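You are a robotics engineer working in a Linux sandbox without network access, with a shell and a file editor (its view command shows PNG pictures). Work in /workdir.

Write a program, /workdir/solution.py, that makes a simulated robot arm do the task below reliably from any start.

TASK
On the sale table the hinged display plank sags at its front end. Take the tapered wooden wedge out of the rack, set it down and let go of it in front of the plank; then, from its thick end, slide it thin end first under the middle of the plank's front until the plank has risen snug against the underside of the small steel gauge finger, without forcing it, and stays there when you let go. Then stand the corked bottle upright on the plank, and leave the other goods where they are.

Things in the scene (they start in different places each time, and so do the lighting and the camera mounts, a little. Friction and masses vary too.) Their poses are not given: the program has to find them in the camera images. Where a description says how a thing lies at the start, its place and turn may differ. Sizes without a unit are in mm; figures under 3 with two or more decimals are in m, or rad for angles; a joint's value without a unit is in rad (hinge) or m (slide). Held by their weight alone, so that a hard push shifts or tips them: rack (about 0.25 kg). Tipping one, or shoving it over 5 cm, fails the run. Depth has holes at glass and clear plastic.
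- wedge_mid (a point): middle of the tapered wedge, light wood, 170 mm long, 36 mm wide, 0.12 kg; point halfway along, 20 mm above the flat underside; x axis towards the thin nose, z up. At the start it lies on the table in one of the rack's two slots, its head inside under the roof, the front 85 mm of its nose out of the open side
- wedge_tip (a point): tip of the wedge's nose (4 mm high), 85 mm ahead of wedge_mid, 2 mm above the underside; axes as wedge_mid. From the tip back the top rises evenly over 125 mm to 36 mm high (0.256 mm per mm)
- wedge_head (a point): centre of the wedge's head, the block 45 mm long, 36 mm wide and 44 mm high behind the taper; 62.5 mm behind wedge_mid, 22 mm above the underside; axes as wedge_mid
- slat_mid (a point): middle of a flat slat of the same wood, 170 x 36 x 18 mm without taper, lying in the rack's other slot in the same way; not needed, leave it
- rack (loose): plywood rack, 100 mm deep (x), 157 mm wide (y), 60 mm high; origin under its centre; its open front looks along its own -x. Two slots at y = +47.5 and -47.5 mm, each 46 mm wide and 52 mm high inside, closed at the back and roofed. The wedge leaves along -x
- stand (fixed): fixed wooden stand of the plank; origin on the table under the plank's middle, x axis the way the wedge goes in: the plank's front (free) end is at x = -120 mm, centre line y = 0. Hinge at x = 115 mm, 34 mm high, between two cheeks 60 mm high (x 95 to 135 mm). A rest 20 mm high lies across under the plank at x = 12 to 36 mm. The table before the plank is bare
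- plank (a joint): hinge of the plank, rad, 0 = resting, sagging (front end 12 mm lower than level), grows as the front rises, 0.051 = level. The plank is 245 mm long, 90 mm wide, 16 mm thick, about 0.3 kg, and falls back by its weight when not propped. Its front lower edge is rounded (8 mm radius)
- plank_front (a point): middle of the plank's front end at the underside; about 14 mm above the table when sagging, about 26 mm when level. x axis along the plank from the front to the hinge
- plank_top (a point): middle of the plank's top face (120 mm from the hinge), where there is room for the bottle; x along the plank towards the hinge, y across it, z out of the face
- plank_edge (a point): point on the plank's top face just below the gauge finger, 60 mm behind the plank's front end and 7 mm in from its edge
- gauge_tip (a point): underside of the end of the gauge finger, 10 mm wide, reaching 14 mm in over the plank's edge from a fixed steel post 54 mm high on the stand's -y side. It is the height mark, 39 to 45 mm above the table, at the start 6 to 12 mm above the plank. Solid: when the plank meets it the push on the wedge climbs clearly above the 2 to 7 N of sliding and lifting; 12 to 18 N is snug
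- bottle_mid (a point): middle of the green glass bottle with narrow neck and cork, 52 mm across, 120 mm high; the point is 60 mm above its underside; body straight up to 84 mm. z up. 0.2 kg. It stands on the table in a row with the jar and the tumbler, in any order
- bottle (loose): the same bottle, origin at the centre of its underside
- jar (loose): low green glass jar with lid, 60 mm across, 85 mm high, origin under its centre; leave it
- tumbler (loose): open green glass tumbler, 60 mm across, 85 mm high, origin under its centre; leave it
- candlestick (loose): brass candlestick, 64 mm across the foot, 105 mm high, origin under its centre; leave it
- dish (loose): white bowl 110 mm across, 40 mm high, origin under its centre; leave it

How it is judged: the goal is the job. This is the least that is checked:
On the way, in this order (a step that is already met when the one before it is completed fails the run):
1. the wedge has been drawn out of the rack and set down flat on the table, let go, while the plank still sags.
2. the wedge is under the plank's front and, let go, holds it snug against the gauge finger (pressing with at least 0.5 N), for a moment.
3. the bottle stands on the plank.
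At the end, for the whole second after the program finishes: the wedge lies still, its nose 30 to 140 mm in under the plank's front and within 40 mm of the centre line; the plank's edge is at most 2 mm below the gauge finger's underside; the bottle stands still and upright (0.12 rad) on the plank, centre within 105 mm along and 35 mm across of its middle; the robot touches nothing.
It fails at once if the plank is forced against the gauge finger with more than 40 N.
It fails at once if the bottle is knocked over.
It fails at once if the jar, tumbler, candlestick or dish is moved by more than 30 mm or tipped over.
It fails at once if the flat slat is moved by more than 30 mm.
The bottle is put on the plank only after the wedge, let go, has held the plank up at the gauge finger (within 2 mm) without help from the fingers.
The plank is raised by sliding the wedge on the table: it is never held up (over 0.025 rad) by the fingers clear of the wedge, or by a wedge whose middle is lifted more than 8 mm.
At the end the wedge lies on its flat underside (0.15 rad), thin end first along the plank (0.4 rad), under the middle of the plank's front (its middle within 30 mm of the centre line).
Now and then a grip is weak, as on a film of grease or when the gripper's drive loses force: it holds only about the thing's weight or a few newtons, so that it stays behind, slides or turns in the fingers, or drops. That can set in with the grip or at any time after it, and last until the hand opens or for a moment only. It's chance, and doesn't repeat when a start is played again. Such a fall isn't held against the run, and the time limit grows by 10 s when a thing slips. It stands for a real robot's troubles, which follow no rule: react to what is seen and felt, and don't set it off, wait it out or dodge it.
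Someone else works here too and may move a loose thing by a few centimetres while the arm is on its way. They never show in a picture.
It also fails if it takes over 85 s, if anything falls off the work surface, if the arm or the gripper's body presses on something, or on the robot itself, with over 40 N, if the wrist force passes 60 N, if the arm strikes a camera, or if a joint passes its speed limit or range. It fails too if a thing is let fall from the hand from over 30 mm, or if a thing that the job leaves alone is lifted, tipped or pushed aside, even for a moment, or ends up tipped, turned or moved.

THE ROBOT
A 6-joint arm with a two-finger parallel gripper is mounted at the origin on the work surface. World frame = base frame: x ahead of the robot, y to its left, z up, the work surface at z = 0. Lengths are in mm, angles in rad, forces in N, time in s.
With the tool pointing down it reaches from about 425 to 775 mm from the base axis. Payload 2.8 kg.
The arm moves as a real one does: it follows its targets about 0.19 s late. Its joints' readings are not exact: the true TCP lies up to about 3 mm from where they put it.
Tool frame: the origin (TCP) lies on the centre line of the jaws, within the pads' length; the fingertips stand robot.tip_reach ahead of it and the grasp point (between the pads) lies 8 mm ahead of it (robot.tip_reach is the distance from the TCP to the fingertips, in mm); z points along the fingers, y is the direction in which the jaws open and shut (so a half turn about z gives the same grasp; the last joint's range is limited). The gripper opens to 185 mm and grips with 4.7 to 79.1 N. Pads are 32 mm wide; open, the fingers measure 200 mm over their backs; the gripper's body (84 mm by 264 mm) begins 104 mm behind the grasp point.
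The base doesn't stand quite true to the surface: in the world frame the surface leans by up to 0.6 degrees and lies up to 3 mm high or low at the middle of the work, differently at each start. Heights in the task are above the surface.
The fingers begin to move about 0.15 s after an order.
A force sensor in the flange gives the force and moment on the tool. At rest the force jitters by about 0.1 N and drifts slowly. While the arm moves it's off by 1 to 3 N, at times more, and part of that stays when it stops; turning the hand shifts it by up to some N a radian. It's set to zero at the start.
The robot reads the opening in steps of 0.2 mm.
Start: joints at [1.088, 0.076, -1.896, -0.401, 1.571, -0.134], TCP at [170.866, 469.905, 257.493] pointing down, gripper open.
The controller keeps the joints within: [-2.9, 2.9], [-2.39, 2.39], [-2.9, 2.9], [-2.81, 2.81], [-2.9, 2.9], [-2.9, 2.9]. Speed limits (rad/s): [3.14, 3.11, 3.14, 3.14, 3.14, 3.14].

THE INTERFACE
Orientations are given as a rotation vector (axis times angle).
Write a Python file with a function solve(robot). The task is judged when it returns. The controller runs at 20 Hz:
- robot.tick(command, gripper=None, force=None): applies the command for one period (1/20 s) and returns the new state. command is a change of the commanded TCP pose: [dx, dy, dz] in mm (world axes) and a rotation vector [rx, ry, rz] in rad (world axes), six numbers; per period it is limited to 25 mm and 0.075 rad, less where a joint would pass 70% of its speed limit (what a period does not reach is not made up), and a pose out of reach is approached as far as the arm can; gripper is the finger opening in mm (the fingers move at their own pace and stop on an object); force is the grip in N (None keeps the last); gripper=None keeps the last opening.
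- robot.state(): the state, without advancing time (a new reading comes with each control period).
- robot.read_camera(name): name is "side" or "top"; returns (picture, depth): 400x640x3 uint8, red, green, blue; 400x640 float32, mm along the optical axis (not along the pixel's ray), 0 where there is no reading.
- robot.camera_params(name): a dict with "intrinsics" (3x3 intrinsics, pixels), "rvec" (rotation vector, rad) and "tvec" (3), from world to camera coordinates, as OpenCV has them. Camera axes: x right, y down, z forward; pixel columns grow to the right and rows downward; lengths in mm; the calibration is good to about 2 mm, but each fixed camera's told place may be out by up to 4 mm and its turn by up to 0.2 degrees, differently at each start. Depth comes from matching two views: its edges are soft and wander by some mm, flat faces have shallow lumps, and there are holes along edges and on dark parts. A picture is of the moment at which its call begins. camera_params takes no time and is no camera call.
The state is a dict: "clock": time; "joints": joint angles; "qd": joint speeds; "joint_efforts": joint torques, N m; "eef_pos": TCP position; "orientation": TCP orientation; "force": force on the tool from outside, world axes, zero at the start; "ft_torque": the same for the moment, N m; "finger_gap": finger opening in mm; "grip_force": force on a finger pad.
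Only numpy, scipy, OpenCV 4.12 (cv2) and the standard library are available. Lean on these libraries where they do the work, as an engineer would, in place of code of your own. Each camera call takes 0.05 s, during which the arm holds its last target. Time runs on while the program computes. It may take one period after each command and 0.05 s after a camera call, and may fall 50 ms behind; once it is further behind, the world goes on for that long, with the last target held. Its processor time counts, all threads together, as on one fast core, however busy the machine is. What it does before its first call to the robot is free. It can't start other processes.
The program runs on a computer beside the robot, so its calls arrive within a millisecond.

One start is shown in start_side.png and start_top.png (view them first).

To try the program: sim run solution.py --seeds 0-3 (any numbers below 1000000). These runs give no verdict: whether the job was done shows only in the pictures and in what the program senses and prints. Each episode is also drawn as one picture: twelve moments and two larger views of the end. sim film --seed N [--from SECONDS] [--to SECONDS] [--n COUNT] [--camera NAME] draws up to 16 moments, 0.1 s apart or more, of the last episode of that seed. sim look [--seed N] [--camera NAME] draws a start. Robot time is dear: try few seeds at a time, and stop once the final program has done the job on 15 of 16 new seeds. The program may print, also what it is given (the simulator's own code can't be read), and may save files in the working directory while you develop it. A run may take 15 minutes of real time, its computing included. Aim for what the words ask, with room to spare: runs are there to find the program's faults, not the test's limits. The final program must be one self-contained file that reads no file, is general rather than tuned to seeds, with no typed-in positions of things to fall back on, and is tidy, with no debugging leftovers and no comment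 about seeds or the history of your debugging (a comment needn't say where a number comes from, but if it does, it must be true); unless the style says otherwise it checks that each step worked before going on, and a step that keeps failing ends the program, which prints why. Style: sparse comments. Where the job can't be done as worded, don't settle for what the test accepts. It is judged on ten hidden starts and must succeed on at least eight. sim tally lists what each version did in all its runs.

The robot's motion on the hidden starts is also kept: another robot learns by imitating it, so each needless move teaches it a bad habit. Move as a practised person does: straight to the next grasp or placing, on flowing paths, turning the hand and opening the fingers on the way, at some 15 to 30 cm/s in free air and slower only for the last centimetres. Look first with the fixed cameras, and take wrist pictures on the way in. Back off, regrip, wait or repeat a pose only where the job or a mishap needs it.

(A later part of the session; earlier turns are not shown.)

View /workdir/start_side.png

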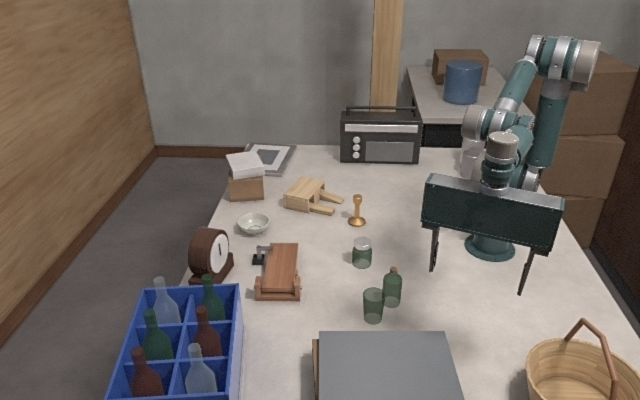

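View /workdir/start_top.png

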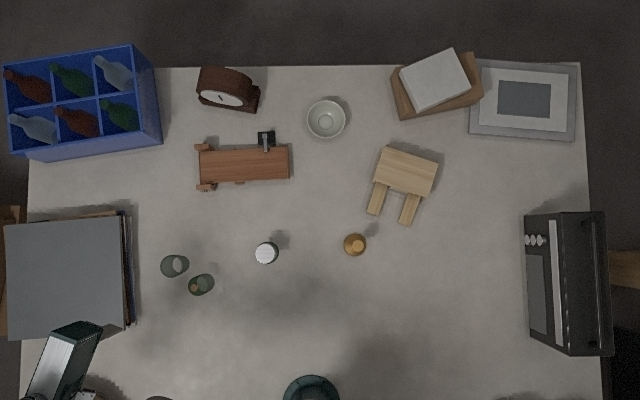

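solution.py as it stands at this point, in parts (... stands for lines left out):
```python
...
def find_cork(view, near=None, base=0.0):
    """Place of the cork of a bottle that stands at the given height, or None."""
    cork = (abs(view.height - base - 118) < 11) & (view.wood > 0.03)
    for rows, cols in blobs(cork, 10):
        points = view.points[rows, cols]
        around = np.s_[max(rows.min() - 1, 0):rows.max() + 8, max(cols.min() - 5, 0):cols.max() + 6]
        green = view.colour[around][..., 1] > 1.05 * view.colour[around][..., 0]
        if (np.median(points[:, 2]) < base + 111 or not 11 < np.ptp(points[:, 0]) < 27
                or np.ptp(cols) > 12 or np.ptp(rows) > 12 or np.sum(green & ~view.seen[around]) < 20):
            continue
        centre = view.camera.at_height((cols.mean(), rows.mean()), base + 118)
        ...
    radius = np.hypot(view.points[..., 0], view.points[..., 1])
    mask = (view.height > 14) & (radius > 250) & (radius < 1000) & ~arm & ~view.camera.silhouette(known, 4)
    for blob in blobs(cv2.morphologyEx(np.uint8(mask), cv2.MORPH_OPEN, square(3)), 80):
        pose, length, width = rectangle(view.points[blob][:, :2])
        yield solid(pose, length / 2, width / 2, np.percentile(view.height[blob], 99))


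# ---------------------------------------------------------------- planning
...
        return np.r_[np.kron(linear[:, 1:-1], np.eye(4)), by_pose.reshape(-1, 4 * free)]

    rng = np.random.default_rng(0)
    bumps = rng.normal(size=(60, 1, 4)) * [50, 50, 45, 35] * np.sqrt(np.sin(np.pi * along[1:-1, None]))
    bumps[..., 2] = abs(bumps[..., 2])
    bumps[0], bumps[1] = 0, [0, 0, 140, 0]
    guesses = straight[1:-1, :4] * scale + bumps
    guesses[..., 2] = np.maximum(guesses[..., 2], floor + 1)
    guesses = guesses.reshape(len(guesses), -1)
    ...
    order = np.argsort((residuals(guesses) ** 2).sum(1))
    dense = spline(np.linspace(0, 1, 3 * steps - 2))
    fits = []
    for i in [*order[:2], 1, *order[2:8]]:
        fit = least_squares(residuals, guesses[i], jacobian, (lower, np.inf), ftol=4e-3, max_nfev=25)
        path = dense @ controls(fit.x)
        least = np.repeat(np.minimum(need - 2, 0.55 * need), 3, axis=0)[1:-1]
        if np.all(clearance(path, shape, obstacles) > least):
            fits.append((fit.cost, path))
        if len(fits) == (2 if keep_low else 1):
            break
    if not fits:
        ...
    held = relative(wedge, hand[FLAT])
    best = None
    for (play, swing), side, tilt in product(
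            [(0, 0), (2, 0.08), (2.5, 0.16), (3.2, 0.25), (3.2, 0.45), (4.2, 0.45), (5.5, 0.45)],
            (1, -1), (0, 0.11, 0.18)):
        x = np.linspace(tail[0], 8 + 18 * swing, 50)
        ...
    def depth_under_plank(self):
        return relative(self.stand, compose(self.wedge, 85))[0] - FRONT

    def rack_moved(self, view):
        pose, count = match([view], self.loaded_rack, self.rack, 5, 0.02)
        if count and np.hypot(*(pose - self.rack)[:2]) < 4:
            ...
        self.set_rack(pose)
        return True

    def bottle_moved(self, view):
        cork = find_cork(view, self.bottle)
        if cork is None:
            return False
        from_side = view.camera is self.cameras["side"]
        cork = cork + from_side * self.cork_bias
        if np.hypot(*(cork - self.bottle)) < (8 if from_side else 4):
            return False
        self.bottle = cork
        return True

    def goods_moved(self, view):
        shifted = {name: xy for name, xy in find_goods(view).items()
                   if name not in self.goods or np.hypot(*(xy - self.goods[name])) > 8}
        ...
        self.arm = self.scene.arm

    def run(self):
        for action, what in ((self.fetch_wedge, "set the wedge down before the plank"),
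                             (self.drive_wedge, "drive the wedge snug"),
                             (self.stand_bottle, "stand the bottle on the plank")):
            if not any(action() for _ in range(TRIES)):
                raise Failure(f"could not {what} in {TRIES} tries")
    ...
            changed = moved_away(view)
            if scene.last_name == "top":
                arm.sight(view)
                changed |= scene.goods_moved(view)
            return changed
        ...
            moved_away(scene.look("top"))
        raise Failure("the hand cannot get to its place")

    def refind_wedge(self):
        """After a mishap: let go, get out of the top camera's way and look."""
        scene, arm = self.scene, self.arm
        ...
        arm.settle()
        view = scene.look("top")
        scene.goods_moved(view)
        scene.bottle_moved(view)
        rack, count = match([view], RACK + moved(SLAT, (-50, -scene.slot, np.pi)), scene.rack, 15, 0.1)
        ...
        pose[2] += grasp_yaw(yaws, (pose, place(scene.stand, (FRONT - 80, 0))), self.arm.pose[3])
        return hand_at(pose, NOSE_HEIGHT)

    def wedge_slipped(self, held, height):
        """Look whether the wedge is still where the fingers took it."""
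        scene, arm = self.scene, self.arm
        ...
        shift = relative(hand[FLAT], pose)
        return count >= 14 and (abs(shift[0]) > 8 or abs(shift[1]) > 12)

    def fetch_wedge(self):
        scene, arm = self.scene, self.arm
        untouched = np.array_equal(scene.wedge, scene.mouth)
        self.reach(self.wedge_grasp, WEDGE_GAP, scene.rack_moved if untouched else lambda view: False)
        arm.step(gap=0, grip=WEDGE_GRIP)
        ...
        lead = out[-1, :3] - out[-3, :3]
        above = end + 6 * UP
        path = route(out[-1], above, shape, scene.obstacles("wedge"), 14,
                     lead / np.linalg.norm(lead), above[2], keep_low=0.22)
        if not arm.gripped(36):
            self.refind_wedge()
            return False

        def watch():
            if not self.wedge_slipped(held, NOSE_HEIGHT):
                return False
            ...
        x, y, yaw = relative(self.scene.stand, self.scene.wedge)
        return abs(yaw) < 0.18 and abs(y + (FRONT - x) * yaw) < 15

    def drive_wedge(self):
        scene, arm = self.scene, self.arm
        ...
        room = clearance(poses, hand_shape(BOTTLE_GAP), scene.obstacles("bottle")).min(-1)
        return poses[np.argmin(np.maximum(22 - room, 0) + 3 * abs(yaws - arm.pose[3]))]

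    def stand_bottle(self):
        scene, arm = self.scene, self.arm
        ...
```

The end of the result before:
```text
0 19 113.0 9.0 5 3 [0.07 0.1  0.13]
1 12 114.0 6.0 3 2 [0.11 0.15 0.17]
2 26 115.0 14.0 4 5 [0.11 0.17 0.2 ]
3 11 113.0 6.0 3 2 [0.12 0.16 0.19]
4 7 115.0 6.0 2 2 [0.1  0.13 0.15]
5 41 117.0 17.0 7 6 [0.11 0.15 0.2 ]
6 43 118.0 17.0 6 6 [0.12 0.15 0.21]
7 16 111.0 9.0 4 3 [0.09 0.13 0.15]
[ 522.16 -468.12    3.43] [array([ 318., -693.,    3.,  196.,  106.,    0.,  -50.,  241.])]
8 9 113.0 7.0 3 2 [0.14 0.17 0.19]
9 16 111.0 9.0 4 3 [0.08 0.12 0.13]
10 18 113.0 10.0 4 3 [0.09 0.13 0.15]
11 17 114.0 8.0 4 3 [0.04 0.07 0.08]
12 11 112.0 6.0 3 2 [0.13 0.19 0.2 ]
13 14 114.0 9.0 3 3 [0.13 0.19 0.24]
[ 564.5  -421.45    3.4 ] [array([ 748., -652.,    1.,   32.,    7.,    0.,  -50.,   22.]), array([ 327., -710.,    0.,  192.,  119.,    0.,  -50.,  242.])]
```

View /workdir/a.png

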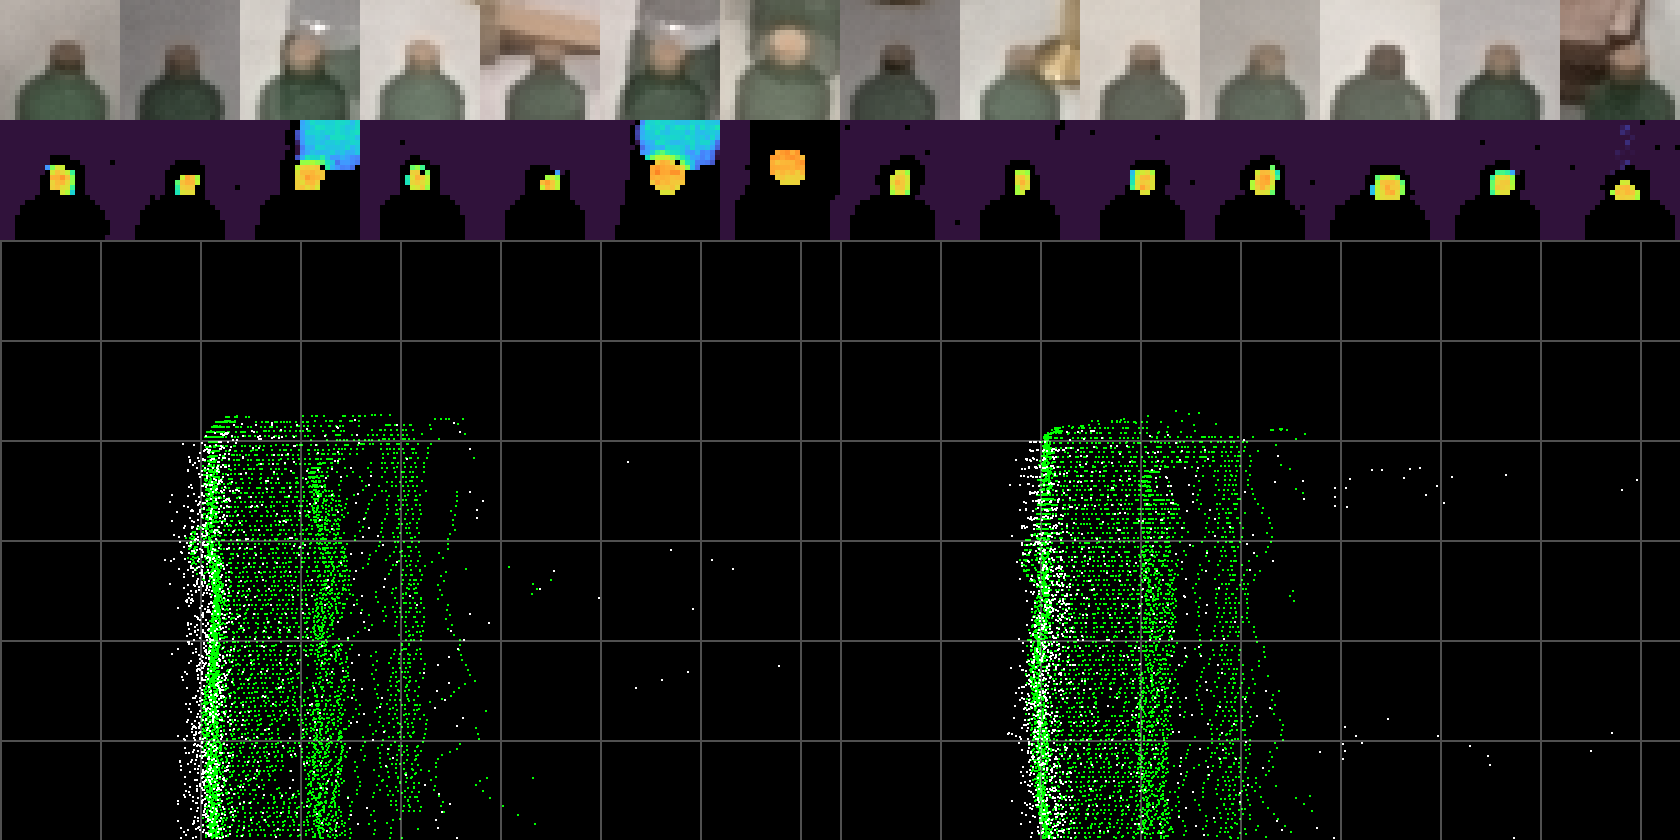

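```bash
cd /workdir; python3 - <<'E'
s=open('solution.py').read()
def rep(a,b):
    global s
    assert s.count(a)==1,(a,s.count(a)); s=s.replace(a,b)
rep('''        pose, length, width = rectangle(view.points[blob][:, :2])
        yield solid(pose, length / 2, width / 2, np.percentile(view.height[blob], 99))
''','''        xy = view.points[blob][:, :2]
        boxes = []
        for yaw in np.linspace(0, np.pi / 2, 30, endpoint=False):
            low, high = np.percentile(local((0, 0, yaw), xy[::1 + len(xy) // 800]), (1, 99), axis=0)
            boxes.append((compose((0, 0, yaw), *(low + high) / 2), *(high - low) / 2 + 1))
        yield solid(*min(boxes, key=lambda b: b[1] * b[2]), np.percentile(view.height[blob], 99))
''')
rep('(4.2, 0.45), (5.5, 0.45)]','(4.2, 0.45), (5.5, 0.45), (7.5, 0.45)]')
rep('blobs(cork, 10)','blobs(cork, 5)')
rep('''np.median(points[:, 2]) < base + 111 or not 11 < np.ptp(points[:, 0]) < 27
                or np.ptp(cols) > 12''','''np.percentile(points[:, 2], 75) < base + 112
                or np.ptp(cols) > 12''')
rep('(8 if from_side else 4)','(11 if from_side else 4)')
rep('''    bumps[..., 2] = abs(bumps[..., 2])
''','''    bumps[..., 2] = abs(bumps[..., 2])
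    bumps[::2, :, 2] = 28
''')
rep('size=(60, 1, 4)','size=(100 if keep_low else 30, 1, 4)')
rep('[*order[:2], 1, *order[2:8]]','[*order[:3], 1, *order[3:8]]')
rep('(2 if keep_low else 1)','(3 if keep_low else 1)')
rep('keep_low=0.22','keep_low=0.4')
open('solution.py','w').write(s)
E
OMP_NUM_THREADS=1 OPENBLAS_NUM_THREADS=1 python3 off.py | grep -v '^ *\['
cat > foot.py <<'E'

import pickle as _pk, os as _os, time as _time
np.set_printoptions(precision=2,suppress=True,linewidth=200)
_solve=solve
class _R:
    def __init__(s,r):s.r=r;s.tip_reach=r.tip_reach;s.L=[];s.P=[];s.ev=[]
    def state(s):return s.r.state()
    def camera_params(s,n):return s.r.camera_params(n)
    def read_camera(s,n):
        st=s.r.state();p=s.r.read_camera(n);s.P.append((n,st,p));return p
    def tick(s,c,gripper=None,force=None):
        st=s.r.tick(c,gripper=gripper,force=force);s.L.append(dict(st,c=c,g=gripper,pose=_J[0].arm.pose.copy(),act=None));return st
_J=[]
def solve(robot):
    r=_R(robot)
    def f(x):
        if isinstance(x,(np.ndarray,)):return str(x) if x.size<8 else '..'
        if isinstance(x,(bool,np.bool_,str,int)) or x is None:return str(x)
        if isinstance(x,float):return '%.1f'%x
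        return '_'
    def trace(cls,name,only=False,extra=None):
        o=getattr(cls,name)
        def w(self,*a,**k):
            t=robot.state()['clock'];res=o(self,*a,**k)
            if not only or res:r.ev.append('%.2f-%.2f %s -> %s %s'%(t,robot.state()['clock'],name,f(res),extra(self) if extra else ''))
            return res
        setattr(cls,name,w)
    dep=lambda j:'wedge@stand %s depth %.1f'%(relative(j.scene.stand,j.scene.wedge),j.scene.depth_under_plank())
    trace(Job,'reach',extra=lambda j:'off %s'%j.arm.offset);trace(Job,'push',extra=dep)
    for n in('fetch_wedge','drive_wedge','refind_wedge'):trace(Job,n,extra=dep)
    for n in('stand_bottle','lower'):trace(Job,n,extra=lambda j:'%s'%j.arm.actual())
    trace(Job,'wedge_slipped',True)
    trace(Scene,'rack_moved',True,lambda s:s.last_name+str(s.rack));trace(Scene,'bottle_moved',True,lambda s:s.last_name+str(s.bottle));trace(Scene,'goods_moved',True,lambda s:s.goods)
    trace(Arm,'bumped',True,lambda a:a.forces[-1]-a.forces[0]);trace(Arm,'gripped',extra=lambda a:a.gap)
    o=Job.run
    def run(j):
        _J.append(j);s=j.scene;r.ev.append('%.2f stand %s rack %s %s bottle %s'%(robot.state()['clock'],s.stand,s.rack,s.slot,s.bottle));o(j);r.ev.append('DONE')
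    Job.run=run
    try:_solve(r)
    except Exception:
        import traceback;print(traceback.format_exc())
    finally:
        tag='%d_%d'%tuple(_J[0].scene.stand[:2]) if _J else 'x'
        print('LOG',tag);print('\n'.join(r.ev))
        try:_pk.dump((r.L,r.P,{c:robot.camera_params(c) for c in('top','side')}),open('logs/%s.pkl'%tag,'wb'))
        except Exception as e:print(e)
E
cat > go.sh <<'E'
cat solution.py foot.py > dev.py; sim run dev.py --seeds $1
E
sh go.sh 0-1
```

```text
0 0.55 ['jar', 'candlestick', 'tumbler'] 8 [-4.7  -4.67] [6.03 1.24]
     direct=True behind=True tight=False room=16.5 dyaw=0.0 pitch=0.0 z=40 croom=8.0 rmin=454 tg=[-130.    0.    0.] T=[0.04 0.01 0.   0.5 ]
1 0.33 ['jar', 'candlestick', 'tumbler'] 6 [  1.81 -12.09] [-0.52 12.14]
     direct=True behind=True tight=False room=16.5 dyaw=0.0 pitch=0.0 z=30 croom=8.0 rmin=432 tg=[-130.   -0.    0.] T=[0.05 0.   0.   0.36]
2 0.33 ['jar', 'candlestick', 'tumbler'] 8 [ 1.34 -4.82] [ 1.71 -3.97]
     direct=True behind=True tight=False room=28.1 dyaw=0.0 pitch=0.0 z=33 croom=8.0 rmin=534 tg=[-129.98   -0.6     0.06] T=[0.03 0.   0.   0.4 ]
3 0.32 ['jar', 'candlestick', 'tumbler'] 9 [-3.27 -7.24] [-1.8  -2.27]
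     direct=True behind=True tight=False room=16.5 dyaw=0.0 pitch=0.0 z=38 croom=8.0 rmin=453 tg=[-130.   -0.    0.] T=[0.03 0.   0.   0.34]
4 0.31 ['jar', 'candlestick', 'tumbler'] 8 [  0.65 -13.06] [-5.    1.03]
     direct=False behind=True tight=True room=11.0 dyaw=0.16 pitch=0.0 z=29 croom=8.5 rmin=423 tg=[-145.52    0.      1.04] T=[0.03 0.14 0.08 0.37]
5 0.29 ['jar', 'candlestick', 'tumbler'] 8 [ 1.41 -1.21] [-5.   -3.73]
     direct=True behind=True tight=False room=25.6 dyaw=0.0 pitch=0.0 z=38 croom=8.0 rmin=427 tg=[-130.   -0.    0.] T=[0.05 0.   0.   0.4 ]
6 0.3 ['jar', 'candlestick', 'tumbler'] 7 [0.86 3.41] [  1.24 -12.39]
     direct=True behind=True tight=True room=9.2 dyaw=0.25 pitch=0.18 z=118 croom=8.6 rmin=450 tg=[-130.    0.    0.] T=[0.03 0.   0.09 0.34]
7 0.26 ['jar', 'candlestick', 'tumbler'] 7 [-1.99 -8.84] [ 1.24 -3.5 ]
   FAIL the wedge's way out of the rack is blocked
8 0.31 ['candlestick', 'jar', 'tumbler'] 8 [ 0.49 -8.08] [-3.54 -2.32]
     direct=True behind=True tight=True room=13.3 dyaw=0.45 pitch=0.0 z=39 croom=6.4 rmin=529 tg=[-130.   -0.    0.] T=[0.05 0.   0.1  0.32]
9 0.41 ['jar', 'candlestick', 'tumbler'] 8 [-0.52 -8.92] [2.98 2.04]
     direct=True behind=True tight=False room=16.5 dyaw=0.0 pitch=0.0 z=34 croom=8.0 rmin=472 tg=[-130.    0.    0.] T=[0.05 0.   0.   0.38]
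10 0.21 ['jar', 'candlestick', 'tumbler'] 11 [-1.75 -5.27] [ 1.92 -4.12]
     direct=False behind=True tight=False room=64.8 dyaw=0.0 pitch=0.0 z=14 croom=8.0 rmin=510 tg=[-138.94   -0.     -0.52] T=[0.02 0.04 0.   0.17]
11 0.24 ['jar', 'candlestick', 'tumbler'] 9 [  1.05 -12.69] [-7.84 -0.52]
     direct=True behind=True tight=True room=12.6 dyaw=0.16 pitch=0.18 z=54 croom=8.4 rmin=444 tg=[-132.33   15.     -0.13] T=[0.03 0.11 0.05 0.18]
12 0.2 ['jar', 'candlestick', 'tumbler'] 9 [-0.13 -8.63] [ 4.74 -2.84]
     direct=True behind=True tight=False room=22.7 dyaw=0.0 pitch=0.0 z=40 croom=8.0 rmin=501 tg=[-130.   -0.    0.] T=[0.03 0.   0.   0.33]
13 0.26 ['jar', 'candlestick', 'tumbler'] 9 [  1.27 -14.85] [-6.71  6.28]
     direct=True behind=True tight=True room=13.3 dyaw=-0.08 pitch=0.0 z=38 croom=8.2 rmin=527 tg=[-130.   -0.    0.] T=[0.03 0.   0.05 0.24]
seed 0: ran (32.97 s, 0.27 s of it while the program computed)
  peaks (forces smoothed over 0.04 s; joint_speed as a share of its limit): {'wrist_N': 19.18, 'joint_speed': 0.33}
  printed:
    Stopped: the wedge's way under the plank is blocked
    LOG 545_249
    0.22 stand [545.66 249.19   1.38] rack [ 535.45 -212.84    0.05] -47.5 bottle [368.79 226.32]
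    0.22-4.77 reach -> None off [-0.89 -1.5  -0.86]
    4.91-5.16 gripped -> True 36.12
    0.22-10.71 fetch_wedge -> True wedge@stand [-215.15   -3.29    0.02] depth -10.2
    12.11-17.86 push -> True wedge@stand [-105.8    -1.53    0.02] depth 99.2
    18.61-20.81 refind_wedge -> None wedge@stand [-110.28   -5.32   -0.01] depth 94.7
    10.71-20.91 drive_wedge -> False wedge@stand [-110.28   -5.32   -0.01] depth 94.7
    20.91-22.61 reach -> None off [-2.32  1.57 -0.89]
    23.01-23.76 push -> True wedge@stand [-106.17   -5.35   -0.01] depth 98.8
    24.01-26.21 refind_wedge -> None wedge@stand [-111.7    -5.83   -0.16] depth 92.2
    20.91-26.31 drive_wedge -> False wedge@stand [-111.7    -5.83   -0.16] depth 92.2
    26.31-28.01 reach -> None off [-1.61  1.86 -1.1 ]
    28.41-29.11 push -> True wedge@stand [-108.15   -6.4    -0.16] depth 95.8
    29.36-31.51 refind_wedge -> None wedge@stand [-112.31   -3.69   -0.27] depth 89.5
    26.31-31.61 drive_wedge -> False wedge@stand [-112.31   -3.69   -0.27] depth 89.5
    [Errno 27] File too large
seed 1: ran (30.56 s, 0.21 s of it while the program computed)
  peaks (forces smoothed over 0.04 s; joint_speed as a share of its limit): {'wrist_N': 13.16, 'joint_speed': 0.31}
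  printed:
    LOG 613_285
    0.22 stand [613.62 285.81   1.76] rack [ 545.92 -266.07    0.2 ] 47.5 bottle [418.59 162.65]
    0.22-4.62 reach -> None off [ 5.35 -2.68  0.12]
    4.76-5.01 gripped -> True 35.948
    0.22-11.16 fetch_wedge -> True wedge@stand [-212.1    -1.82   -0.04] depth -7.2
    12.56-19.21 push -> True wedge@stand [-100.62   -6.42   -0.04] depth 104.3
    19.96-22.66 refind_wedge -> None wedge@stand [-104.26  -11.02   -0.23] depth 98.6
    11.16-22.71 drive_wedge -> True wedge@stand [-104.26  -11.02   -0.23] depth 98.6
    22.71-24.46 reach -> None off [ 4.35 -0.81 -0.98]
    24.51-24.91 gripped -> True 51.428000000000004
    27.31-27.91 lower -> True [614.27 286.36 102.45  -1.43  -0.  ]
    22.71-29.26 stand_bottle -> True [613.44 286.05 176.73  -1.43  -0.  ]
    DONE
    [Errno 27] File too large
seed 0 drawn, picture: /workdir/pics/film_17_0.png
seed 1 drawn, picture: /workdir/pics/film_17_1.png
2 run
```

View /workdir/pics/film_17_1.png

```bash
cd /workdir; ls -la logs; sim film --seed 1 --from 10.5 --to 21 --n 12 --camera top
```

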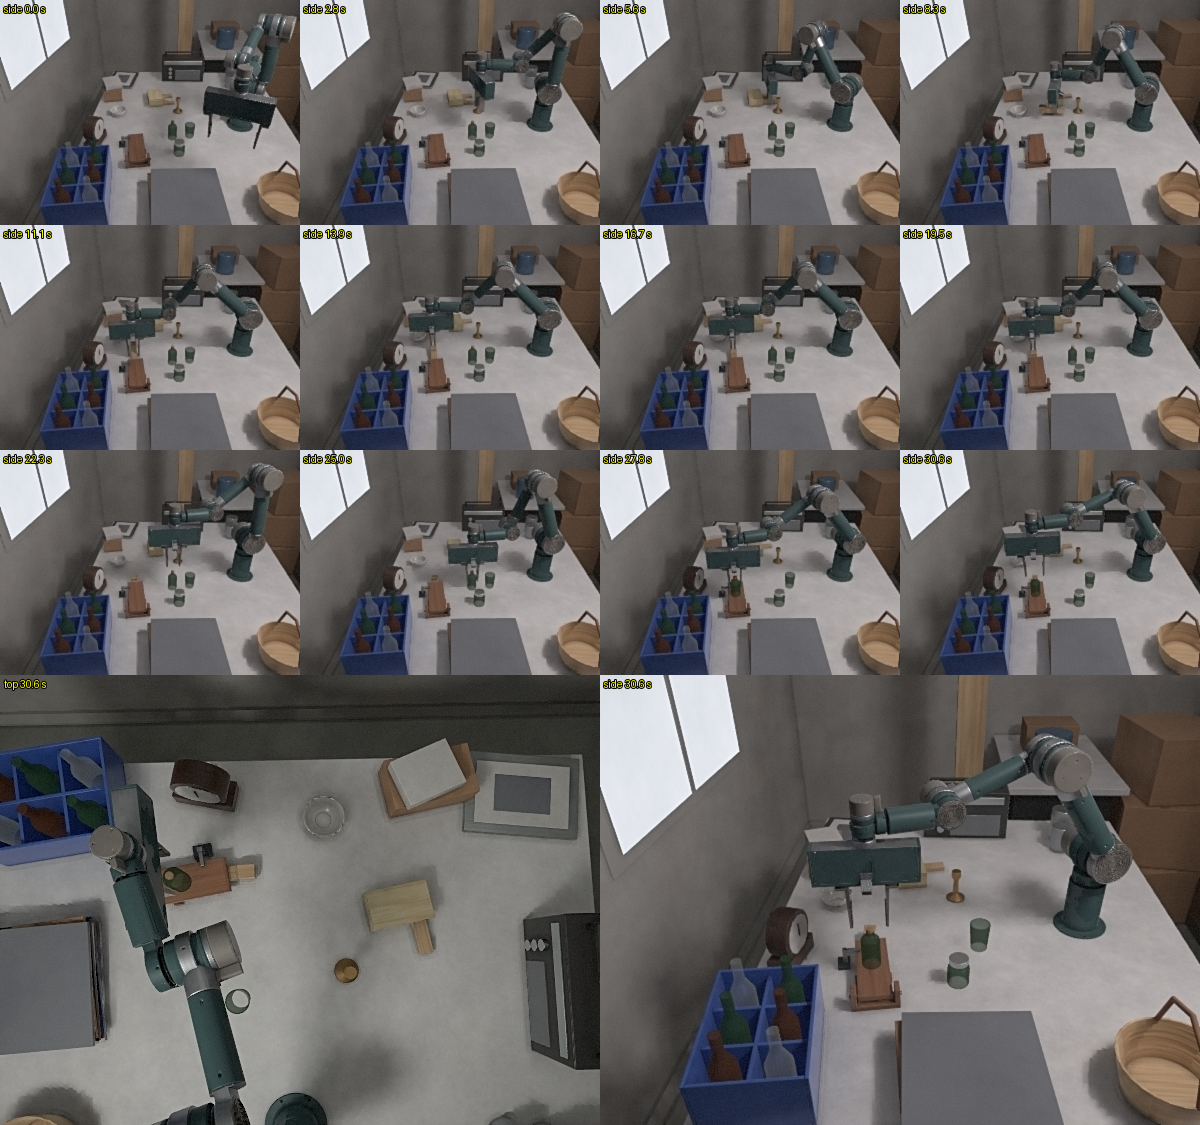

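```text
total 159276
drwxr-xr-x 2 agent agent     4096 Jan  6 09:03 .
drwxr-xr-x 5 agent agent     4096 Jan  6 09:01 ..
-rw-r--r-- 1 agent agent 67108864 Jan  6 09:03 545_249.pkl
-rw-r--r-- 1 agent agent 67108864 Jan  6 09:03 613_285.pkl
-rw-r--r-- 1 agent agent 28870163 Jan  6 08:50 ex1.pkl
picture: /workdir/pics/part_0_1.png
```

View /workdir/pics/part_0_1.png

```bash
cd /workdir; rm logs/545* logs/613*; python3 - <<'E'
s=open('foot.py').read()
s=s.replace("try:_pk.dump((r.L,r.P,{c:robot.camera_params(c) for c in('top','side')}),open('logs/%s.pkl'%tag,'wb'))",
"""try:
            for old in _os.listdir('logs'):
                if old.startswith(tag):_os.remove('logs/'+old)
            _pk.dump((r.L,{c:robot.camera_params(c) for c in('top','side')}),open('logs/%s.pkl'%tag,'wb'))
            for k in range(0,len(r.P),30):_pk.dump(r.P[k:k+30],open('logs/%s.p%02d'%(tag,k//30),'wb'))""")
open('foot.py','w').write(s)
E
cat > lg.py <<'E'
import pickle,glob,numpy as np,cv2
np.set_printoptions(precision=2,suppress=True,linewidth=200)
def load(tag):
    L,cp=pickle.load(open(f'logs/{tag}.pkl','rb'));P=[]
    for f in sorted(glob.glob(f'logs/{tag}.p[0-9]*')):P+=pickle.load(open(f,'rb'))
    return L,P,cp
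def show(tag,t0,t1,k=1):
    L,cp=pickle.load(open(f'logs/{tag}.pkl','rb'))
    for s in [s for s in L if t0<=s['clock']<=t1][::k]:print('%.2f'%s['clock'],s['pose'],s['eef_pos'],s['force'],s['ft_torque'],'%.1f %.1f'%(s['finger_gap'],s['grip_force']))
def crops(tag,t0,t1,c=None,out='a.png',w=60):
    L,P,cp=load(tag);o=[]
    for n,st,(im,dep) in P:
        if t0<=st['clock']<=t1 and c in(None,n):
            p=cp[n];u,v=cv2.projectPoints(np.r_[st['eef_pos'][:2],30][None],p['rvec'],p['tvec'],p['intrinsics'],None)[0].ravel()
            r=cv2.resize(cv2.getRectSubPix(im,(2*w,2*w),(u,v))[:,:,::-1],(480,480),interpolation=cv2.INTER_CUBIC);cv2.putText(r,'%.2f'%st['clock'],(5,20),0,.7,(0,255,255),2);o.append(r)
    o=o[:16]
    while len(o)%4:o.append(o[0]*0)
    cv2.imwrite(out,np.vstack([np.hstack(o[i:i+4]) for i in range(0,len(o),4)]))
E
sh go.sh 1; python3 -c "
from lg import *
show('613_285',12,20.2,2);crops('613_285',10,23,w=45)"
```

View /workdir/a.png

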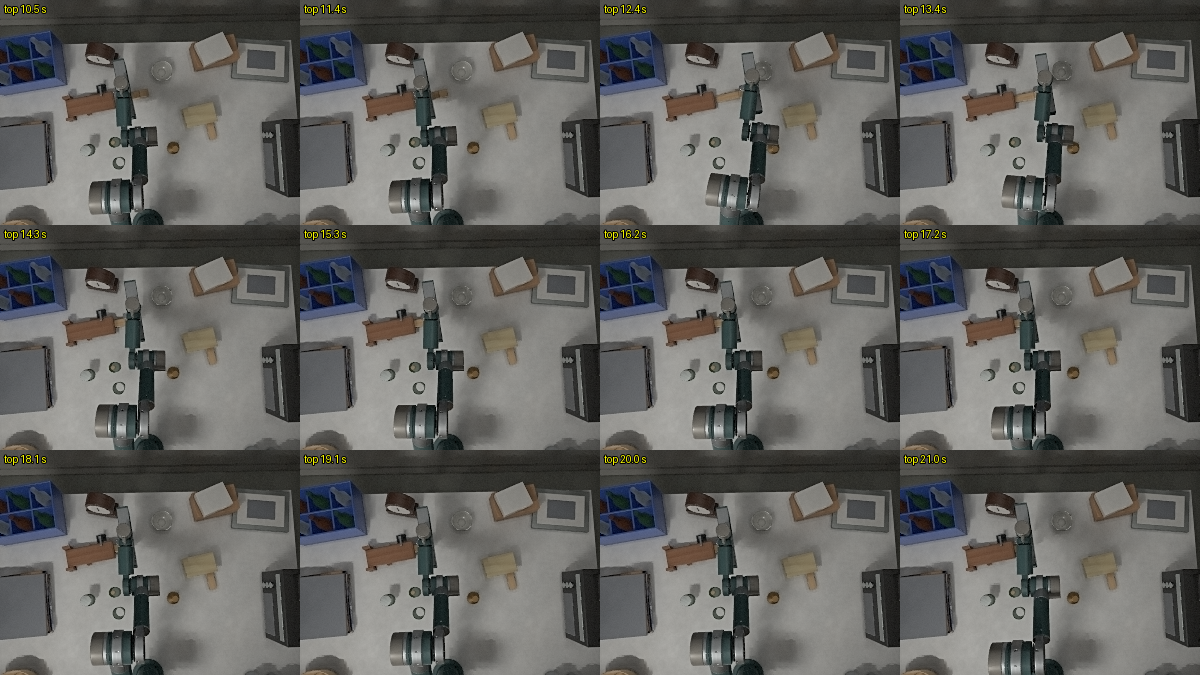

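```text
seed 1: ran (30.67 s, 0.23 s of it while the program computed)
  peaks (forces smoothed over 0.04 s; joint_speed as a share of its limit): {'wrist_N': 13.14, 'joint_speed': 0.31}
  printed:
    LOG 613_285
    0.20 stand [613.62 285.81   1.76] rack [ 545.92 -266.07    0.2 ] 47.5 bottle [418.59 162.65]
    0.20-4.60 reach -> None off [ 5.01 -2.52  0.02]
    4.72-4.97 gripped -> True 35.948
    0.20-11.12 fetch_wedge -> True wedge@stand [-213.03   -1.55   -0.05] depth -8.1
    12.53-19.27 push -> True wedge@stand [-100.9    -7.51   -0.05] depth 104.0
    20.02-22.73 refind_wedge -> None wedge@stand [-105.75  -10.21   -0.18] depth 97.8
    11.12-22.77 drive_wedge -> True wedge@stand [-105.75  -10.21   -0.18] depth 97.8
    22.77-24.52 reach -> None off [ 4.37 -0.95 -0.72]
    24.57-24.98 gripped -> True 51.428000000000004
    27.38-27.98 lower -> True [614.33 286.33 102.44  -1.43  -0.  ]
    22.77-29.32 stand_bottle -> True [613.4  286.13 176.64  -1.43  -0.  ]
    DONE
seed 1 drawn, picture: /workdir/pics/film_18_1.png
1 run
12.03 [670.07 -27.91  21.85  -1.43   0.  ] [673.06 -11.82  38.88] [-7.74  6.28  0.14] [-0.07  0.02 -0.16] 60.0 0.0
12.12 [670.26 -29.05  22.    -1.43   0.  ] [674.96 -23.21  40.92] [-7.96  6.66 -0.23] [-0.09  0.02 -0.16] 60.0 0.0
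12.22 [670.26 -29.05  22.    -1.43   0.  ] [675.81 -28.61  41.91] [-8.62  7.25  0.54] [-0.06  0.02 -0.16] 60.0 0.0
12.32 [670.26 -29.05  22.    -1.43   0.  ] [675.95 -30.12  42.12] [-8.35  7.4   0.09] [-0.01  0.02 -0.16] 55.9 0.0
12.43 [670.26 -29.05  22.    -1.43   0.  ] [675.97 -30.37  42.18] [-8.64  7.51  0.22] [ 0.    0.03 -0.16] 39.6 0.0
12.53 [670.26 -29.05  22.    -1.43   0.  ] [676.02 -30.5   42.23] [-8.68  7.52  0.3 ] [ 0.    0.03 -0.17] 21.8 0.0
12.62 [669.95 -26.82  22.    -1.43   0.  ] [676.05 -30.65  42.26] [-8.64  7.67  0.3 ] [-0.    0.03 -0.15] 16.7 0.0
12.72 [669.6  -24.34  22.    -1.43   0.  ] [676.04 -30.64  42.26] [-8.72  7.62  0.26] [-0.    0.04 -0.17] 16.2 0.0
12.82 [669.26 -21.86  22.    -1.43   0.  ] [676.04 -30.56  42.25] [-8.74  7.31  0.38] [-0.04  0.04 -0.17] 16.0 0.0
12.93 [668.78 -18.4   22.    -1.43   0.  ] [676.13 -28.71  42.26] [-8.24  6.94  0.4 ] [-0.01  0.03 -0.16] 16.0 0.0
13.03 [667.85 -11.71  22.    -1.43   0.  ] [675.52 -25.19  41.62] [-8.75  5.59  1.33] [-0.2   0.04 -0.15] 16.0 0.3
13.12 [666.89  -4.78  22.    -1.43   0.  ] [673.93 -19.61  40.03] [-8.12  6.47  1.05] [-0.13  0.02 -0.15] 16.0 0.2
13.22 [665.93   2.16  22.    -1.43   0.  ] [672.32 -12.66  38.75] [-8.    6.26  0.39] [-0.11  0.02 -0.16] 16.0 0.2
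13.32 [664.97   9.09  22.    -1.43   0.  ] [671.36  -5.44  39.13] [-8.06  6.91 -0.55] [-0.05  0.02 -0.14] 16.0 0.1
13.43 [664.01  16.02  22.    -1.43   0.  ] [670.75   1.6   40.1 ] [-8.2   6.32 -0.43] [-0.06  0.   -0.15] 16.0 0.1
13.53 [663.05  22.96  22.    -1.43   0.  ] [670.02   8.51  40.74] [-8.26  6.51 -0.64] [-0.05  0.01 -0.15] 16.0 0.1
13.62 [662.08  29.89  22.    -1.43   0.  ] [669.12  15.35  41.01] [-8.15  6.43 -0.3 ] [-0.06  0.02 -0.16] 16.0 0.1
13.72 [661.12  36.82  22.    -1.43   0.  ] [668.19  22.17  41.15] [-8.45  6.59 -0.65] [-0.05  0.02 -0.15] 16.0 0.1
13.82 [660.35  42.4   22.    -1.43   0.  ] [667.25  28.93  41.23] [-7.76  5.14 -1.45] [-0.37 -0.03 -0.14] 16.0 0.7
13.93 [659.85  45.97  22.    -1.43   0.  ] [666.35  35.08  41.23] [-8.33  5.89 -1.06] [-0.28 -0.04 -0.13] 16.0 0.6
14.03 [659.54  48.26  22.    -1.43   0.  ] [665.65  39.99  41.25] [-8.19  5.56 -1.13] [-0.28 -0.03 -0.15] 16.0 0.6
14.12 [659.33  49.72  22.    -1.43   0.  ] [665.18  43.48  41.28] [-8.17  5.97 -0.98] [-0.27 -0.02 -0.14] 16.0 0.6
14.22 [659.2   50.69  22.    -1.43   0.  ] [664.89  45.82  41.3 ] [-8.17  5.86 -0.82] [-0.27 -0.04 -0.14] 16.0 0.6
14.32 [659.08  51.58  22.    -1.43   0.  ] [664.71  47.3   41.34] [-8.42  5.84 -1.01] [-0.28 -0.03 -0.14] 16.0 0.6
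14.43 [658.95  52.47  22.    -1.43   0.  ] [664.58  48.39  41.36] [-8.25  5.62 -1.34] [-0.28 -0.03 -0.15] 16.0 0.6
14.53 [658.83  53.36  22.    -1.43   0.  ] [664.46  49.36  41.38] [-8.65  5.83 -1.37] [-0.28 -0.04 -0.14] 16.0 0.6
14.62 [658.71  54.26  22.    -1.43   0.  ] [664.33  50.33  41.4 ] [-8.24  5.88 -1.36] [-0.29 -0.04 -0.15] 16.0 0.6
14.72 [658.58  55.15  22.    -1.43   0.  ] [664.21  51.28  41.41] [-8.32  5.74 -1.2 ] [-0.28 -0.04 -0.14] 16.0 0.6
14.82 [658.46  56.04  22.    -1.43   0.  ] [664.09  52.22  41.42] [-8.2   5.52 -1.09] [-0.28 -0.03 -0.14] 16.0 0.6
14.93 [658.33  56.93  22.    -1.43   0.  ] [663.96  53.14  41.43] [-8.43  5.69 -1.15] [-0.28 -0.03 -0.15] 16.0 0.6
15.03 [658.21  57.82  22.    -1.43   0.  ] [663.84  54.04  41.44] [-8.26  5.36 -1.26] [-0.28 -0.03 -0.14] 16.0 0.6
15.12 [658.09  58.71  22.    -1.43   0.  ] [663.71  54.95  41.44] [-8.45  5.41 -1.05] [-0.29 -0.03 -0.15] 16.0 0.6
15.22 [657.96  59.6   22.    -1.43   0.  ] [663.59  55.84  41.44] [-8.35  5.57 -1.38] [-0.28 -0.05 -0.15] 16.0 0.5
15.32 [657.84  60.5   22.    -1.43   0.  ] [663.51  56.73  41.5 ] [-8.22  5.55 -1.45] [-0.29 -0.04 -0.14] 16.0 0.6
15.43 [657.72  61.39  22.    -1.43   0.  ] [663.36  57.6   41.48] [-8.08  5.29 -0.83] [-0.29 -0.03 -0.14] 16.0 0.6
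15.53 [657.59  62.28  22.    -1.43   0.  ] [663.22  58.48  41.48] [-8.32  5.53 -1.  ] [-0.3  -0.03 -0.13] 16.0 0.6
15.62 [657.47  63.17  22.    -1.43   0.  ] [663.08  59.37  41.47] [-8.31  5.32 -1.1 ] [-0.31 -0.03 -0.15] 16.0 0.6
15.72 [657.35  64.06  22.    -1.43   0.  ] [663.01  60.29  41.49] [-8.41  5.42 -1.32] [-0.28 -0.02 -0.15] 16.0 0.6
15.82 [657.22  64.95  22.    -1.43   0.  ] [662.88  61.18  41.5 ] [-8.43  5.79 -1.39] [-0.29 -0.03 -0.14] 16.0 0.6
15.93 [657.1   65.84  22.    -1.43   0.  ] [662.75  62.06  41.5 ] [-8.57  5.78 -1.34] [-0.29 -0.04 -0.14] 16.0 0.6
16.02 [656.97  66.74  22.    -1.43   0.  ] [662.62  62.96  41.5 ] [-8.69  5.57 -0.97] [-0.3  -0.03 -0.14] 16.0 0.6
16.12 [656.85  67.63  22.    -1.43   0.  ] [662.49  63.83  41.5 ] [-8.66  5.39 -1.09] [-0.3  -0.03 -0.15] 16.0 0.6
16.23 [656.73  68.52  22.    -1.43   0.  ] [662.36  64.72  41.5 ] [-8.75  5.55 -0.92] [-0.28 -0.04 -0.14] 16.0 0.6
16.32 [656.6   69.41  22.    -1.43   0.  ] [662.25  65.61  41.51] [-8.32  5.68 -0.95] [-0.29 -0.04 -0.15] 16.0 0.6
16.43 [656.48  70.3   22.    -1.43   0.  ] [662.11  66.61  41.49] [-8.28  5.26 -1.07] [-0.29 -0.03 -0.14] 16.0 0.6
16.52 [656.36  71.19  22.    -1.43   0.  ] [661.97  67.5   41.49] [-8.47  5.54 -1.31] [-0.29 -0.03 -0.14] 16.0 0.6
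16.62 [656.23  72.08  22.    -1.43   0.  ] [661.85  68.4   41.49] [-8.43  5.65 -1.02] [-0.3  -0.03 -0.15] 16.0 0.6
16.73 [656.11  72.98  22.    -1.43   0.  ] [661.73  69.28  41.5 ] [-8.61  5.76 -0.99] [-0.29 -0.04 -0.14] 16.0 0.6
16.82 [655.99  73.87  22.    -1.43   0.  ] [661.61  70.17  41.5 ] [-8.57  5.5  -1.23] [-0.29 -0.03 -0.15] 16.0 0.6
16.93 [655.86  74.76  22.    -1.43   0.  ] [661.47  71.07  41.5 ] [-8.4   5.63 -1.2 ] [-0.29 -0.04 -0.15] 16.0 0.6
17.02 [655.74  75.65  22.    -1.43   0.  ] [661.35  71.95  41.5 ] [-8.58  5.56 -1.11] [-0.29 -0.03 -0.14] 16.0 0.6
17.12 [655.61  76.54  22.    -1.43   0.  ] [661.25  72.83  41.53] [-8.48  5.83 -1.05] [-0.28 -0.03 -0.15] 16.0 0.6
17.23 [655.49  77.43  22.    -1.43   0.  ] [661.11  73.72  41.53] [-8.47  5.89 -1.42] [-0.28 -0.04 -0.15] 16.0 0.6
17.32 [655.37  78.32  22.    -1.43   0.  ] [661.    74.6   41.55] [-8.45  5.67 -1.43] [-0.28 -0.03 -0.14] 16.0 0.6
17.43 [655.24  79.22  22.    -1.43   0.  ] [660.87  75.49  41.53] [-8.34  5.6  -1.48] [-0.28 -0.03 -0.14] 16.0 0.6
17.52 [655.12  80.11  22.    -1.43   0.  ] [660.75  76.38  41.55] [-8.08  5.57 -1.1 ] [-0.28 -0.04 -0.14] 16.0 0.6
17.62 [655.    81.    22.    -1.43   0.  ] [660.63  77.27  41.55] [-8.42  5.81 -1.19] [-0.28 -0.03 -0.14] 16.0 0.6
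17.73 [654.87  81.89  22.    -1.43   0.  ] [660.5   78.16  41.56] [-8.29  6.14 -1.25] [-0.28 -0.03 -0.15] 16.0 0.6
17.82 [654.75  82.78  22.    -1.43   0.  ] [660.39  79.04  41.56] [-8.27  6.01 -1.23] [-0.28 -0.02 -0.14] 16.0 0.6
17.93 [654.63  83.67  22.    -1.43   0.  ] [660.25  79.93  41.56] [-8.29  5.86 -1.13] [-0.28 -0.03 -0.15] 16.0 0.6
18.02 [654.5   84.57  22.    -1.43   0.  ] [660.18  80.48  41.56] [-7.87  3.01 -1.61] [-0.98 -0.15 -0.11] 16.0 2.0
18.12 [654.38  85.46  22.    -1.43   0.  ] [660.14  80.76  41.57] [-7.63  0.37 -1.65] [-1.58 -0.2  -0.07] 16.0 3.3
18.23 [654.25  86.35  22.    -1.43   0.  ] [660.1   80.89  41.59] [-7.56 -1.23 -1.66] [-1.9  -0.25 -0.04] 16.0 3.9
18.32 [654.21  86.65  22.    -1.43   0.  ] [660.06  81.02  41.61] [-7.33 -2.6  -1.71] [-2.25 -0.29 -0.01] 16.0 4.7
18.43 [654.18  86.91  22.    -1.43   0.  ] [660.03  81.09  41.61] [-7.44 -3.31 -1.65] [-2.43 -0.3  -0.02] 16.0 5.1
18.52 [654.15  87.13  22.    -1.43   0.  ] [660.03  81.14  41.62] [-7.31 -3.73 -1.62] [-2.54 -0.31  0.01] 16.0 5.3
18.62 [654.12  87.33  22.    -1.43   0.  ] [660.01  81.16  41.62] [-7.18 -4.61 -1.96] [-2.7  -0.34  0.02] 16.0 5.6
18.73 [654.1   87.5   22.    -1.43   0.  ] [660.    81.21  41.62] [-7.32 -4.93 -1.88] [-2.8  -0.32  0.02] 16.0 5.8
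18.82 [654.08  87.64  22.    -1.43   0.  ] [660.    81.22  41.63] [-6.98 -5.24 -1.79] [-2.85 -0.35  0.03] 16.0 6.0
18.93 [654.06  87.77  22.    -1.43   0.  ] [659.99  81.22  41.63] [-6.83 -5.5  -1.82] [-2.94 -0.39  0.03] 16.0 6.1
19.02 [654.04  87.89  22.    -1.43   0.  ] [659.98  81.27  41.63] [-7.35 -5.34 -1.42] [-2.88 -0.32  0.03] 16.0 6.0
19.12 [654.03  88.    22.    -1.43   0.  ] [659.98  81.3   41.65] [-7.44 -6.33 -1.75] [-3.08 -0.32  0.04] 16.0 6.4
19.23 [654.02  88.08  22.    -1.43   0.  ] [659.98  81.3   41.64] [-7.12 -6.23 -1.69] [-3.05 -0.33  0.05] 16.0 6.4
19.32 [654.13  87.26  22.    -1.43   0.  ] [659.98  81.3   41.65] [-6.95 -6.45 -1.67] [-3.12 -0.38  0.04] 16.0 6.5
19.43 [654.76  82.73  22.    -1.43   0.  ] [659.97  81.31  41.64] [-6.88 -6.34 -1.57] [-3.11 -0.38  0.04] 16.0 6.5
19.52 [654.83  82.17  22.    -1.43   0.  ] [659.98  81.3   41.64] [-6.79 -5.42 -1.92] [-2.84 -0.41  0.01] 16.0 6.0
19.62 [654.83  82.17  22.    -1.43   0.  ] [659.99  81.26  41.64] [-5.87 -0.89 -2.54] [-1.75 -0.67 -0.11] 16.0 3.8
19.73 [654.83  82.17  22.    -1.43   0.  ] [660.01  81.27  41.65] [-5.51  0.04 -2.8 ] [-1.6  -0.78 -0.15] 16.0 3.5
19.82 [654.83  82.17  22.    -1.43   0.  ] [660.01  81.27  41.65] [-5.26  0.02 -2.77] [-1.57 -0.82 -0.18] 16.0 3.4
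19.93 [654.83  82.17  22.    -1.43   0.  ] [660.01  81.26  41.66] [-5.17  0.07 -3.08] [-1.56 -0.83 -0.17] 16.0 3.4
20.07 [654.83  82.17  22.    -1.43   0.  ] [660.01  81.27  41.66] [-5.22 -0.07 -2.83] [-1.56 -0.83 -0.18] 16.0 3.4
20.18 [654.83  82.17  22.    -1.43   0.  ] [660.01  81.26  41.65] [-5.33  0.15 -2.75] [-1.57 -0.84 -0.17] 16.0 3.4
```

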